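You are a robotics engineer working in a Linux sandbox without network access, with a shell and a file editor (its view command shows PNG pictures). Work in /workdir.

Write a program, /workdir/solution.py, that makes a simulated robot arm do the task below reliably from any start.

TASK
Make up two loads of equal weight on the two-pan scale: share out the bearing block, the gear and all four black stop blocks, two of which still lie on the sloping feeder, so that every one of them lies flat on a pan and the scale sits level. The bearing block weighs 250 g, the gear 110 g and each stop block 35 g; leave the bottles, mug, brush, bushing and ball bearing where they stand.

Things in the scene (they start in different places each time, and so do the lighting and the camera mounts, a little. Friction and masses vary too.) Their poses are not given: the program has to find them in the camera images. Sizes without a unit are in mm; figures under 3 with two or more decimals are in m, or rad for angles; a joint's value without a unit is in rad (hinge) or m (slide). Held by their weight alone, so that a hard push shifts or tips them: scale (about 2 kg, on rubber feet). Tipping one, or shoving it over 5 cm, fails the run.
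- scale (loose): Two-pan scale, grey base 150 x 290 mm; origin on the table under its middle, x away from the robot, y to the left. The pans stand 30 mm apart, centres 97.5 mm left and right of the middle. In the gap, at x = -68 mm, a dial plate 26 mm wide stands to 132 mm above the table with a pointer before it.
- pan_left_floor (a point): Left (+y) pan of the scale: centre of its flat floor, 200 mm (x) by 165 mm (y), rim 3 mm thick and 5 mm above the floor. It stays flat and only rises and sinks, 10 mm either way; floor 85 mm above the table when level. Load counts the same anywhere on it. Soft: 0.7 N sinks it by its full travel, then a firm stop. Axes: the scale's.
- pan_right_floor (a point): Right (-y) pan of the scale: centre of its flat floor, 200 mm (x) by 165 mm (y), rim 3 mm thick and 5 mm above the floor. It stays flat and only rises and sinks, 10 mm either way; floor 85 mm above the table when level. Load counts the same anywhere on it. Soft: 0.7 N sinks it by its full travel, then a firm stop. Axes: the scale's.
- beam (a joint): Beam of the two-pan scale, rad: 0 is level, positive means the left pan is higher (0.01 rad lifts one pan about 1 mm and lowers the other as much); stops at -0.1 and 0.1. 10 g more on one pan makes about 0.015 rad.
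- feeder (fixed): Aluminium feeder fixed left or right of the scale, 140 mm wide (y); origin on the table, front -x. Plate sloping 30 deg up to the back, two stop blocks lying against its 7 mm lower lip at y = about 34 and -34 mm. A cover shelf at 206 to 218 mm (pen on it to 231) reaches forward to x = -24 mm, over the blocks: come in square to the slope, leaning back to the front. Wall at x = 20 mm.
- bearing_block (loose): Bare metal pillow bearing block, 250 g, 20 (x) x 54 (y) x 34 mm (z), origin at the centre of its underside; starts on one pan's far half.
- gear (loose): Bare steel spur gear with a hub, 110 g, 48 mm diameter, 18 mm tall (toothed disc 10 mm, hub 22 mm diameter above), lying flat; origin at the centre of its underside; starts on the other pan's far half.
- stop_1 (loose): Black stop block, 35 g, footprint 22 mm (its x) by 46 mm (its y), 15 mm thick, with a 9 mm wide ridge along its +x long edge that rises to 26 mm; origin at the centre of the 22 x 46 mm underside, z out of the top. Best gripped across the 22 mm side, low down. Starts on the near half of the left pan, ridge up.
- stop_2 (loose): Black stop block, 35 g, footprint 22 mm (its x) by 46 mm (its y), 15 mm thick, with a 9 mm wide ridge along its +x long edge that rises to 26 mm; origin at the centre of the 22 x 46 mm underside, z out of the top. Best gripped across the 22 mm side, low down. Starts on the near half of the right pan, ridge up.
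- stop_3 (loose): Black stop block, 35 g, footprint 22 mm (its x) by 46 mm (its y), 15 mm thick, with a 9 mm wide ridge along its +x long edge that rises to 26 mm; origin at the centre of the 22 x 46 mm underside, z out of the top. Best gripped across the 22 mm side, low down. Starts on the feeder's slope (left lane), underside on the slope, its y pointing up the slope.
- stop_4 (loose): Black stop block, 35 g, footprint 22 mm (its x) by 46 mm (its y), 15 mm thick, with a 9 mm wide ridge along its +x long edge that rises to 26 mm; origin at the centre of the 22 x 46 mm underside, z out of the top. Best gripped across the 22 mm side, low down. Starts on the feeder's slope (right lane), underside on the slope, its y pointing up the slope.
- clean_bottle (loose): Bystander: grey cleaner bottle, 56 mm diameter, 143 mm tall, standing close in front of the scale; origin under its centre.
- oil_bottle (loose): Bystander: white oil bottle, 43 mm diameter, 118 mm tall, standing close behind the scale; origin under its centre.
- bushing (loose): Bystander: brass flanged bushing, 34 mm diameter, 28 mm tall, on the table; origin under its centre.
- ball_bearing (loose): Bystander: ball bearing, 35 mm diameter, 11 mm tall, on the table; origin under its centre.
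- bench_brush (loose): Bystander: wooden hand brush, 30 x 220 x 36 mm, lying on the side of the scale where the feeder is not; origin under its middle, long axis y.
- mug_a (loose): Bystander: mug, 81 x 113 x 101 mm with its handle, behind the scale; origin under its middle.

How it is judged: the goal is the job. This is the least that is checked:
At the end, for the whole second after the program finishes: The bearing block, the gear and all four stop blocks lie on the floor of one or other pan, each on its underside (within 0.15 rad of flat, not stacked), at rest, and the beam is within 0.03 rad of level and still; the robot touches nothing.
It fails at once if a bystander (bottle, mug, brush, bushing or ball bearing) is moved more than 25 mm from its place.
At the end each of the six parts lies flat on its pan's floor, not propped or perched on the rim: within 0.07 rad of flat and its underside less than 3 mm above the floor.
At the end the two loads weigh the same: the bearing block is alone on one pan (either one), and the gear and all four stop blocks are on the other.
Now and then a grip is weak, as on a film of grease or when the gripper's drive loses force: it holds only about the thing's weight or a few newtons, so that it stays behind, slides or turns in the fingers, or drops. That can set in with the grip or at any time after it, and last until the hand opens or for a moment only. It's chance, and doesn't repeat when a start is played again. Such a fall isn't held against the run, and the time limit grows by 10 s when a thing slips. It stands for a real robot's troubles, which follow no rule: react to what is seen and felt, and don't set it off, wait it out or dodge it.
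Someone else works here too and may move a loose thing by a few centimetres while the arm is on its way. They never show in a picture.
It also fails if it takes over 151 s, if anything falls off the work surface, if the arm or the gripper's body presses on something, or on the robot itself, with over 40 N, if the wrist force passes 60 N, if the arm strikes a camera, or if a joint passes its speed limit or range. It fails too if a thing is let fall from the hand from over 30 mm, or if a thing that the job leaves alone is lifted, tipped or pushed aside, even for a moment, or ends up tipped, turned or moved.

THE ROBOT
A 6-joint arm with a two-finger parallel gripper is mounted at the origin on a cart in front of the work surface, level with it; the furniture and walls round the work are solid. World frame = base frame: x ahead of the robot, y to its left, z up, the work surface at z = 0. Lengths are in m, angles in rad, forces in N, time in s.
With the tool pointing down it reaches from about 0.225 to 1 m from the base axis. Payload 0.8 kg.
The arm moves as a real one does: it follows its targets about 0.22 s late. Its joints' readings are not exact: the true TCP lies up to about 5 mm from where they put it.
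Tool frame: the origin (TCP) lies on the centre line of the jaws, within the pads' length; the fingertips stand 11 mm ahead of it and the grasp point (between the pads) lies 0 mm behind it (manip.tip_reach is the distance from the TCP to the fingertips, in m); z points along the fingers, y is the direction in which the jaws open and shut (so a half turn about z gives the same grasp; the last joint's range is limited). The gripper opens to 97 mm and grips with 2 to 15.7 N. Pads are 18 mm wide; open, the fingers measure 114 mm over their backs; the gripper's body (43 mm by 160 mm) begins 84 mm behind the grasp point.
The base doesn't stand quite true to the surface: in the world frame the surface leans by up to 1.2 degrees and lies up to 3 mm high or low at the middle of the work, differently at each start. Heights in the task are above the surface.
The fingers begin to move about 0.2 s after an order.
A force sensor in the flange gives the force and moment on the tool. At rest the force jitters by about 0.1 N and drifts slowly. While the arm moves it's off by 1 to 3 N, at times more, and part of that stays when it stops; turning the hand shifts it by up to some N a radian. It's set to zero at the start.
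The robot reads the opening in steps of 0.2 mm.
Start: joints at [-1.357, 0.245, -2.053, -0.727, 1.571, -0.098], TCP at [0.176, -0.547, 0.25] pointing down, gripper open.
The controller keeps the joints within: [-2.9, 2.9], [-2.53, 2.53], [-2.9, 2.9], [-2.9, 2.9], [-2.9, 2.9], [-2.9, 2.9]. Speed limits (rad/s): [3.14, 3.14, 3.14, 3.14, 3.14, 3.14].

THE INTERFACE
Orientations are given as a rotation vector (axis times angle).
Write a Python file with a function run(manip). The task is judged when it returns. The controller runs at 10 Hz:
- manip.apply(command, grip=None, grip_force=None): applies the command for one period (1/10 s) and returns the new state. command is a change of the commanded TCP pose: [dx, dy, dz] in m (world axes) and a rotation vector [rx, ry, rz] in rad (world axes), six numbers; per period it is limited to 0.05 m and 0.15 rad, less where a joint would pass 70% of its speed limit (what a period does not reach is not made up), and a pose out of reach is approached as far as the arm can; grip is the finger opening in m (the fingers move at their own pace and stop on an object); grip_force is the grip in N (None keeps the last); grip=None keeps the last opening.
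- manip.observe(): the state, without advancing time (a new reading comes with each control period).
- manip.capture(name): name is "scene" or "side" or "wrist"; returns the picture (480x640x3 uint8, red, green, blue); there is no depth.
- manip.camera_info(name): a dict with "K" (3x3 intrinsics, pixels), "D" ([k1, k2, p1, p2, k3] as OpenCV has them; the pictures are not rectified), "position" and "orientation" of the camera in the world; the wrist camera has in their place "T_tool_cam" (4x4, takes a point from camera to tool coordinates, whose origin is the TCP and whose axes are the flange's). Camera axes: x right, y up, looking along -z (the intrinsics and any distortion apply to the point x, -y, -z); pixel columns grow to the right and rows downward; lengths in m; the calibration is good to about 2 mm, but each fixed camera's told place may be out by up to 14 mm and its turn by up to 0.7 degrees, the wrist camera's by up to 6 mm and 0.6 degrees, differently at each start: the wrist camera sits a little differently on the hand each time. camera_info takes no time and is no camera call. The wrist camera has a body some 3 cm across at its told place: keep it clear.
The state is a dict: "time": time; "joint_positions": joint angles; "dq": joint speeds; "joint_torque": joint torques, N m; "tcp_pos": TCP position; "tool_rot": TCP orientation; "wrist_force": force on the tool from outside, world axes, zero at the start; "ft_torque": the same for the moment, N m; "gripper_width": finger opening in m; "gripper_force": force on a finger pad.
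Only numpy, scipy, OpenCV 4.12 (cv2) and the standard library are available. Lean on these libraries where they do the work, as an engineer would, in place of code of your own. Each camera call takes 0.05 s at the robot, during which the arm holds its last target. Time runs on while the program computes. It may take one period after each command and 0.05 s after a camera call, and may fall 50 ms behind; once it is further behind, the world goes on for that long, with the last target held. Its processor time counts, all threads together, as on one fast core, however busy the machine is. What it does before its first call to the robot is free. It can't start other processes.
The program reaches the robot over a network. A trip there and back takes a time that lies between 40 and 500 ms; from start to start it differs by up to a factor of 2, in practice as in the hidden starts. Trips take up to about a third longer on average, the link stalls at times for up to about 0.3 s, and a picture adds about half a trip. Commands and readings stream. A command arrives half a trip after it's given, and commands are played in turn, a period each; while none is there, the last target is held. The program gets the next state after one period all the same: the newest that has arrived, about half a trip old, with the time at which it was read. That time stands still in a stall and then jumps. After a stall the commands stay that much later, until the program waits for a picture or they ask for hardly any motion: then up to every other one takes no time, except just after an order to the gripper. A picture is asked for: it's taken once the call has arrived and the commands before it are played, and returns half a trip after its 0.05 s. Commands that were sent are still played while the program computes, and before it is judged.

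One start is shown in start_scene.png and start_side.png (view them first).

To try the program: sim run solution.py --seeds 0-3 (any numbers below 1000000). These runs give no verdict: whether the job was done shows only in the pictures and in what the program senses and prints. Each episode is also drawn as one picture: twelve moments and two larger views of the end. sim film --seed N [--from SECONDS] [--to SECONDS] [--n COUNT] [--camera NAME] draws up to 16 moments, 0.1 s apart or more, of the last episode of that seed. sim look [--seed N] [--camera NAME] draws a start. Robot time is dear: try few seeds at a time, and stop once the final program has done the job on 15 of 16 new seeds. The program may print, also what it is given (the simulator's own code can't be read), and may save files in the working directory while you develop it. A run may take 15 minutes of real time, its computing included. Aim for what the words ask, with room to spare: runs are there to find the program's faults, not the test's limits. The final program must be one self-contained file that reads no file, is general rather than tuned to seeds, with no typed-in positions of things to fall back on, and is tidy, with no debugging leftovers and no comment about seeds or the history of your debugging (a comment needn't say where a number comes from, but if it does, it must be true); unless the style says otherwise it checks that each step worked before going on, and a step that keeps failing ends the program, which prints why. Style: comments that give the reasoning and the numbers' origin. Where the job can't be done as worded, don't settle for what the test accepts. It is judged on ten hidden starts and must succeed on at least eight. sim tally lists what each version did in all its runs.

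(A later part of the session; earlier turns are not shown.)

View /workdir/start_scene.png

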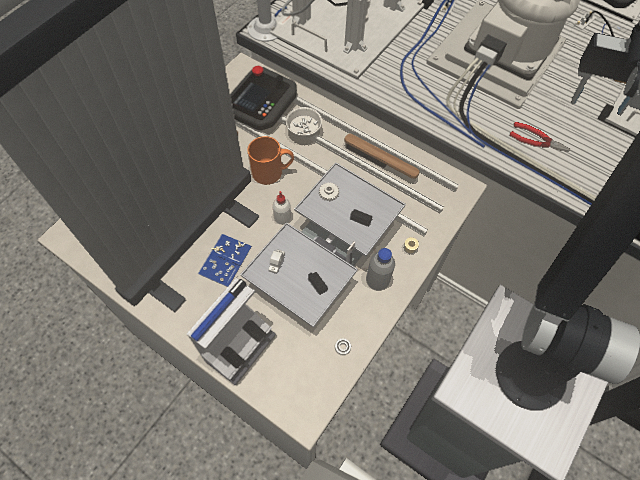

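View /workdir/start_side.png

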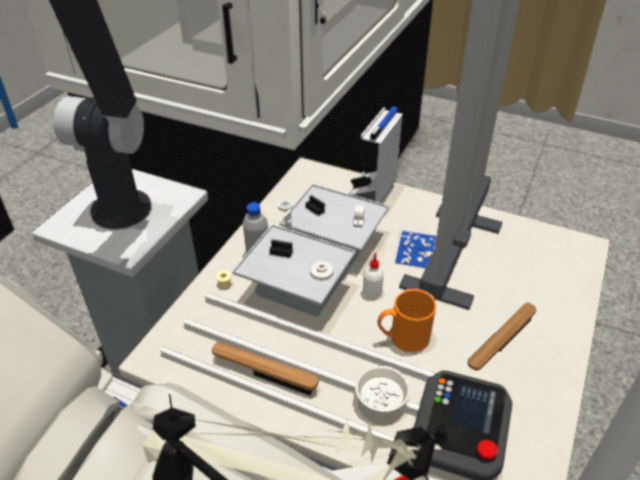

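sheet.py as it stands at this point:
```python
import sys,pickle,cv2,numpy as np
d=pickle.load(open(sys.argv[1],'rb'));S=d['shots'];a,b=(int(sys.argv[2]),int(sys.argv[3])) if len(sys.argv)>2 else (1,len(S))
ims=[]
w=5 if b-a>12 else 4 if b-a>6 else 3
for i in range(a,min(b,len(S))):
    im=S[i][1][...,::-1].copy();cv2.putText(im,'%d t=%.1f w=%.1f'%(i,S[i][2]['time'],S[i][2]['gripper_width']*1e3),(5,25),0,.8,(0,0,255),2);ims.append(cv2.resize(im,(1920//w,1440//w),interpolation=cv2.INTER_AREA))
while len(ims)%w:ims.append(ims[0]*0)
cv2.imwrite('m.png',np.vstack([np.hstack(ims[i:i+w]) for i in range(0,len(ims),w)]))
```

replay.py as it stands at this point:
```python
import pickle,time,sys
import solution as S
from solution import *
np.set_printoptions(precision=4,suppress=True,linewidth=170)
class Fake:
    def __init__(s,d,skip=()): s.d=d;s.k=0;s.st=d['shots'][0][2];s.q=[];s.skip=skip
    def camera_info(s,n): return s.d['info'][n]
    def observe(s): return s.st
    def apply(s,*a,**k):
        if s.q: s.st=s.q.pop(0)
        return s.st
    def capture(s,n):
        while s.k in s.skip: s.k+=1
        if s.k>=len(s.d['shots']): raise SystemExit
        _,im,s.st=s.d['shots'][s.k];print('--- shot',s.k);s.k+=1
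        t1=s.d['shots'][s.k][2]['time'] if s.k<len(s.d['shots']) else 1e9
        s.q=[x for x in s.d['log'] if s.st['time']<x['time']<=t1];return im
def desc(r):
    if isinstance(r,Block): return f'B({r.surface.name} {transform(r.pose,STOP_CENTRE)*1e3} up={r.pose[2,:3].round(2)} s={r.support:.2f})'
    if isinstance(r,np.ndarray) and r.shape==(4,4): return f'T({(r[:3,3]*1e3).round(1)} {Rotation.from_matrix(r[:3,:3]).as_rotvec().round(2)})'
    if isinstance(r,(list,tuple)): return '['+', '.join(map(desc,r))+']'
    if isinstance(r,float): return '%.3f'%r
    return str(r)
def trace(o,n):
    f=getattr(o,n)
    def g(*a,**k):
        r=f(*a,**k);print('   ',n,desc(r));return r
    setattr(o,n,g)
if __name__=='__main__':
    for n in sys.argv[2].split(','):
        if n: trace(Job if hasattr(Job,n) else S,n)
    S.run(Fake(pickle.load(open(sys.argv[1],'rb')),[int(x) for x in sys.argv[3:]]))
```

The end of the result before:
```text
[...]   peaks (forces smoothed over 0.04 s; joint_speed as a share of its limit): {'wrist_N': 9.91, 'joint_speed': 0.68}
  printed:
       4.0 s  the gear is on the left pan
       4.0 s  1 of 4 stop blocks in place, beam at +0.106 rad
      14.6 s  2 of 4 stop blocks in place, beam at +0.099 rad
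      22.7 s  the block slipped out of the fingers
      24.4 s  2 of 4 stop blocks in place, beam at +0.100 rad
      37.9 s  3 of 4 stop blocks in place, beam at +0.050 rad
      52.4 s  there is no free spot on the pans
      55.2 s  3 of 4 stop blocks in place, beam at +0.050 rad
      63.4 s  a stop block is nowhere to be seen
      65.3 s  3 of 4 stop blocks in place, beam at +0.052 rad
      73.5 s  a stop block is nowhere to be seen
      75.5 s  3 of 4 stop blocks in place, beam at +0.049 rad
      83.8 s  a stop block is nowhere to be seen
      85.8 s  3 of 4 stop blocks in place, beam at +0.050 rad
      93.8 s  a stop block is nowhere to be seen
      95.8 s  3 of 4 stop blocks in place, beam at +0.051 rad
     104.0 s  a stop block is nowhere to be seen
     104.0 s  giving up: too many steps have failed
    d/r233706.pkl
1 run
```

```bash
cd /workdir; python3 sheet.py d/r233706.pkl 11 17; python3 replay.py d/r233706.pkl look_again,next_block,plan_grasp,plan_place 2>&1| cut -c1-200 | sed -n '/shot 12/,/shot 17/p'; python3 - <<'E'
import pickle,numpy as np
d=pickle.load(open('d/r233706.pkl','rb'))
for s in d['log']:
    if abs(s['dq']).max()>1.7:print('%.1f'%s['time'],s['dq'].round(1),s['joint_positions'].round(1))
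for s in d['log'][::2]:
    if 46<s['time']<54:print('%.2f'%s['time'],(s['tcp_pos']*1e3).round(),'%.1f %.1f'%(s['gripper_width']*1e3,s['gripper_force']),s['wrist_force'].round(1))
E
```

View /workdir/m.png

```text
--- shot 12
--- shot 13
    plan_grasp [0.416, T([ 427.9 -203.3   10.4] [-2.62 -1.71  0.01]), T([-10.4  -0.    6.2] [-2.23  0.   -2.21]), 0.046, 0.068]
    next_block B(table [ 427.8275 -203.1404    2.8677] up=[-1.    0.02  0.01] s=1.00)
--- shot 14
    look_again B(table [ 424.6176 -203.3308    0.7091] up=[-1.    0.02  0.01] s=1.00)
    plan_grasp [0.417, T([ 424.7 -203.4    8.3] [-2.61 -1.72  0.01]), T([-10.5   0.    6.1] [2.23 0.   2.22]), 0.046, 0.068]
--- shot 15
    look_again B(table [ 427.407  -204.5765    3.5723] up=[-1.    0.02  0.01] s=0.96)
    plan_grasp [0.416, T([ 427.5 -204.7   11.1] [-2.62 -1.72  0.01]), T([-10.5   0.    6.1] [2.23 0.   2.22]), 0.046, 0.068]
  52.4 s  there is no free spot on the pans
--- shot 16
  55.2 s  3 of 4 stop blocks in place, beam at +0.050 rad
--- shot 17
25.9 [-0.7  0.5 -0.6 -1.7  0.4 -0.6] [-0.3  0.2 -2.4 -1.3  1.6 -0.2]
26.1 [-0.8  0.8 -0.4 -1.7  0.5 -0.6] [-0.4  0.3 -2.5 -1.6  1.7 -0.3]
39.5 [-0.8  0.6 -0.5 -1.7  0.4 -0.6] [-0.4  0.2 -2.4 -1.4  1.7 -0.3]
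39.6 [-0.8  0.7 -0.4 -1.7  0.5 -0.6] [-0.4  0.3 -2.4 -1.5  1.7 -0.3]
41.5 [ 0.2 -1.   0.2  1.9 -0.5 -0.1] [-0.7  0.5 -2.5 -1.8  1.9 -0.6]
41.5 [ 0.2 -0.9  0.2  1.8 -0.5 -0.1] [-0.7  0.4 -2.5 -1.7  1.9 -0.6]
41.6 [ 0.2 -0.9  0.3  1.9 -0.5 -0. ] [-0.7  0.3 -2.5 -1.6  1.8 -0.6]
41.8 [ 0.2 -0.7  0.5  2.  -0.5 -0. ] [-0.7  0.2 -2.4 -1.3  1.7 -0.6]
56.7 [-0.8  0.6 -0.5 -1.7  0.4 -0.6] [-0.3  0.2 -2.4 -1.4  1.7 -0.2]
56.8 [-0.8  0.7 -0.5 -1.7  0.4 -0.6] [-0.4  0.2 -2.4 -1.5  1.7 -0.3]
58.8 [ 0.2 -1.   0.3  2.  -0.6 -0. ] [-0.7  0.4 -2.5 -1.7  1.8 -0.6]
58.8 [ 0.2 -1.   0.3  2.  -0.6 -0. ] [-0.7  0.4 -2.5 -1.6  1.8 -0.6]
58.9 [ 0.2 -0.9  0.4  2.1 -0.6 -0. ] [-0.7  0.3 -2.5 -1.5  1.8 -0.6]
59.0 [ 0.2 -0.7  0.5  1.9 -0.5  0. ] [-0.7  0.2 -2.4 -1.3  1.7 -0.6]
66.9 [-0.8  0.6 -0.5 -1.7  0.4 -0.6] [-0.3  0.2 -2.4 -1.4  1.7 -0.2]
67.0 [-0.8  0.7 -0.4 -1.7  0.5 -0.6] [-0.4  0.3 -2.4 -1.6  1.7 -0.3]
68.8 [ 0.2 -1.   0.2  1.8 -0.5 -0.1] [-0.7  0.5 -2.5 -1.9  1.9 -0.6]
68.9 [ 0.2 -0.9  0.3  2.  -0.5 -0. ] [-0.7  0.4 -2.5 -1.7  1.8 -0.6]
68.9 [ 0.2 -0.9  0.3  2.  -0.5 -0. ] [-0.7  0.4 -2.5 -1.7  1.8 -0.6]
69.1 [ 0.2 -0.7  0.5  1.9 -0.5 -0. ] [-0.7  0.2 -2.4 -1.3  1.7 -0.6]
77.1 [-0.8  0.6 -0.5 -1.7  0.4 -0.6] [-0.3  0.2 -2.4 -1.4  1.7 -0.3]
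77.2 [-0.8  0.7 -0.4 -1.7  0.5 -0.6] [-0.4  0.3 -2.4 -1.6  1.7 -0.3]
79.0 [ 0.2 -0.9  0.2  1.7 -0.5 -0.1] [-0.7  0.5 -2.5 -1.8  1.9 -0.6]
79.1 [ 0.2 -0.9  0.3  2.  -0.5 -0. ] [-0.7  0.4 -2.5 -1.7  1.8 -0.6]
79.2 [ 0.2 -0.8  0.5  2.1 -0.6 -0. ] [-0.7  0.3 -2.4 -1.4  1.7 -0.6]
79.3 [ 0.2 -0.6  0.5  1.7 -0.5  0. ] [-0.7  0.2 -2.4 -1.2  1.7 -0.6]
87.3 [-0.8  0.6 -0.5 -1.7  0.4 -0.6] [-0.3  0.2 -2.4 -1.4  1.7 -0.2]
87.3 [-0.8  0.7 -0.5 -1.7  0.5 -0.6] [-0.4  0.2 -2.4 -1.5  1.7 -0.3]
87.4 [-0.8  0.8 -0.4 -1.7  0.5 -0.6] [-0.4  0.3 -2.5 -1.6  1.7 -0.3]
89.2 [ 0.2 -1.   0.2  1.9 -0.5 -0.1] [-0.7  0.5 -2.5 -1.8  1.9 -0.6]
89.3 [ 0.2 -0.9  0.4  2.1 -0.6 -0. ] [-0.7  0.4 -2.5 -1.6  1.8 -0.6]
89.3 [ 0.2 -0.9  0.4  2.1 -0.6 -0. ] [-0.7  0.3 -2.5 -1.5  1.8 -0.6]
97.3 [-0.8  0.6 -0.5 -1.7  0.4 -0.6] [-0.3  0.2 -2.4 -1.4  1.7 -0.2]
97.3 [-0.8  0.7 -0.5 -1.7  0.5 -0.6] [-0.4  0.2 -2.4 -1.5  1.7 -0.3]
99.4 [ 0.2 -0.9  0.3  1.9 -0.5 -0. ] [-0.7  0.4 -2.5 -1.7  1.8 -0.6]
99.5 [ 0.2 -0.8  0.4  2.  -0.6 -0. ] [-0.7  0.3 -2.5 -1.5  1.8 -0.6]
99.6 [ 0.2 -0.7  0.5  1.9 -0.5  0. ] [-0.7  0.2 -2.4 -1.3  1.7 -0.6]
46.02 [ 405. -201.   97.] 58.5 0.0 [-0.1 -5.2  1.2]
46.24 [ 416. -201.   60.] 67.9 0.0 [ 0.2 -5.9  0.4]
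47.36 [ 425. -204.   42.] 68.1 0.0 [-0.2 -6.   0.3]
47.54 [ 425. -204.   42.] 68.1 0.0 [ 0.2 -5.5  0.5]
47.76 [ 426. -204.   41.] 68.1 0.0 [ 0.  -6.1  0.6]
47.97 [ 427. -205.   34.] 68.1 0.0 [-0.1 -5.9  0.5]
48.17 [ 427. -205.   25.] 68.1 0.0 [-0.  -5.7 -0.1]
48.36 [ 428. -205.   22.] 68.1 0.0 [-0.1 -6.6  0.7]
48.56 [ 428. -205.   21.] 68.1 0.0 [-0.2 -6.5  0.6]
48.74 [ 428. -205.   21.] 68.1 0.0 [-0.1 -6.3  0.8]
48.87 [ 428. -205.   21.] 68.1 0.0 [-0.4 -6.6  0.3]
49.16 [ 428. -205.   19.] 68.1 0.0 [-0.4 -6.2  0.6]
49.36 [ 428. -205.   19.] 68.1 0.0 [-0.3 -6.2  0.3]
49.57 [ 428. -205.   18.] 68.1 0.0 [-0.3 -6.5  0. ]
49.75 [ 428. -205.   17.] 68.1 0.0 [-0.8 -6.7  0.8]
49.95 [ 428. -205.   16.] 68.1 0.0 [-0.5 -6.3  0.9]
50.08 [ 428. -205.   16.] 68.1 0.0 [-0.3 -6.5  0.7]
50.37 [ 428. -205.   15.] 68.1 0.0 [-0.2 -6.4  0.7]
50.56 [ 428. -205.   14.] 68.1 0.0 [ 0.  -6.1  0.4]
50.74 [ 428. -205.   13.] 68.1 0.0 [ 0.3 -5.7 -0.2]
50.96 [ 428. -205.   12.] 68.1 0.0 [ 0.2 -5.9  0.1]
51.16 [ 428. -205.   11.] 68.1 0.0 [ 0.4 -6.4  0.3]
51.37 [ 428. -205.   11.] 68.1 0.0 [ 0.  -6.5 -0.1]
51.55 [ 428. -205.   11.] 68.1 0.0 [ 0.2 -6.3 -0.1]
51.76 [ 428. -205.   11.] 68.1 0.0 [ 0.2 -6.1  0. ]
51.95 [ 428. -205.   11.] 68.1 0.0 [ 0.1 -6.4 -0.1]
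52.14 [ 428. -205.   11.] 68.1 0.0 [ 0.3 -5.9  0. ]
52.35 [ 428. -205.   11.] 45.9 15.0 [ 0.2 -6.4 -0.3]
52.90 [ 428. -204.   11.] 45.9 15.0 [-0.2 -6.8  0. ]
53.09 [ 428. -204.   11.] 45.9 15.0 [ 0.2 -6.8 -0.2]
53.25 [ 428. -204.   11.] 45.9 15.0 [ 0.  -6.8  0. ]
53.45 [ 429. -201.   25.] 45.9 15.0 [-1.1 -7.  -0.8]
53.64 [ 436. -187.   59.] 45.9 15.0 [-1.1 -6.8  0.1]
53.90 [ 455. -146.  108.] 45.9 15.0 [ 0.1 -4.4 -1.4]
```

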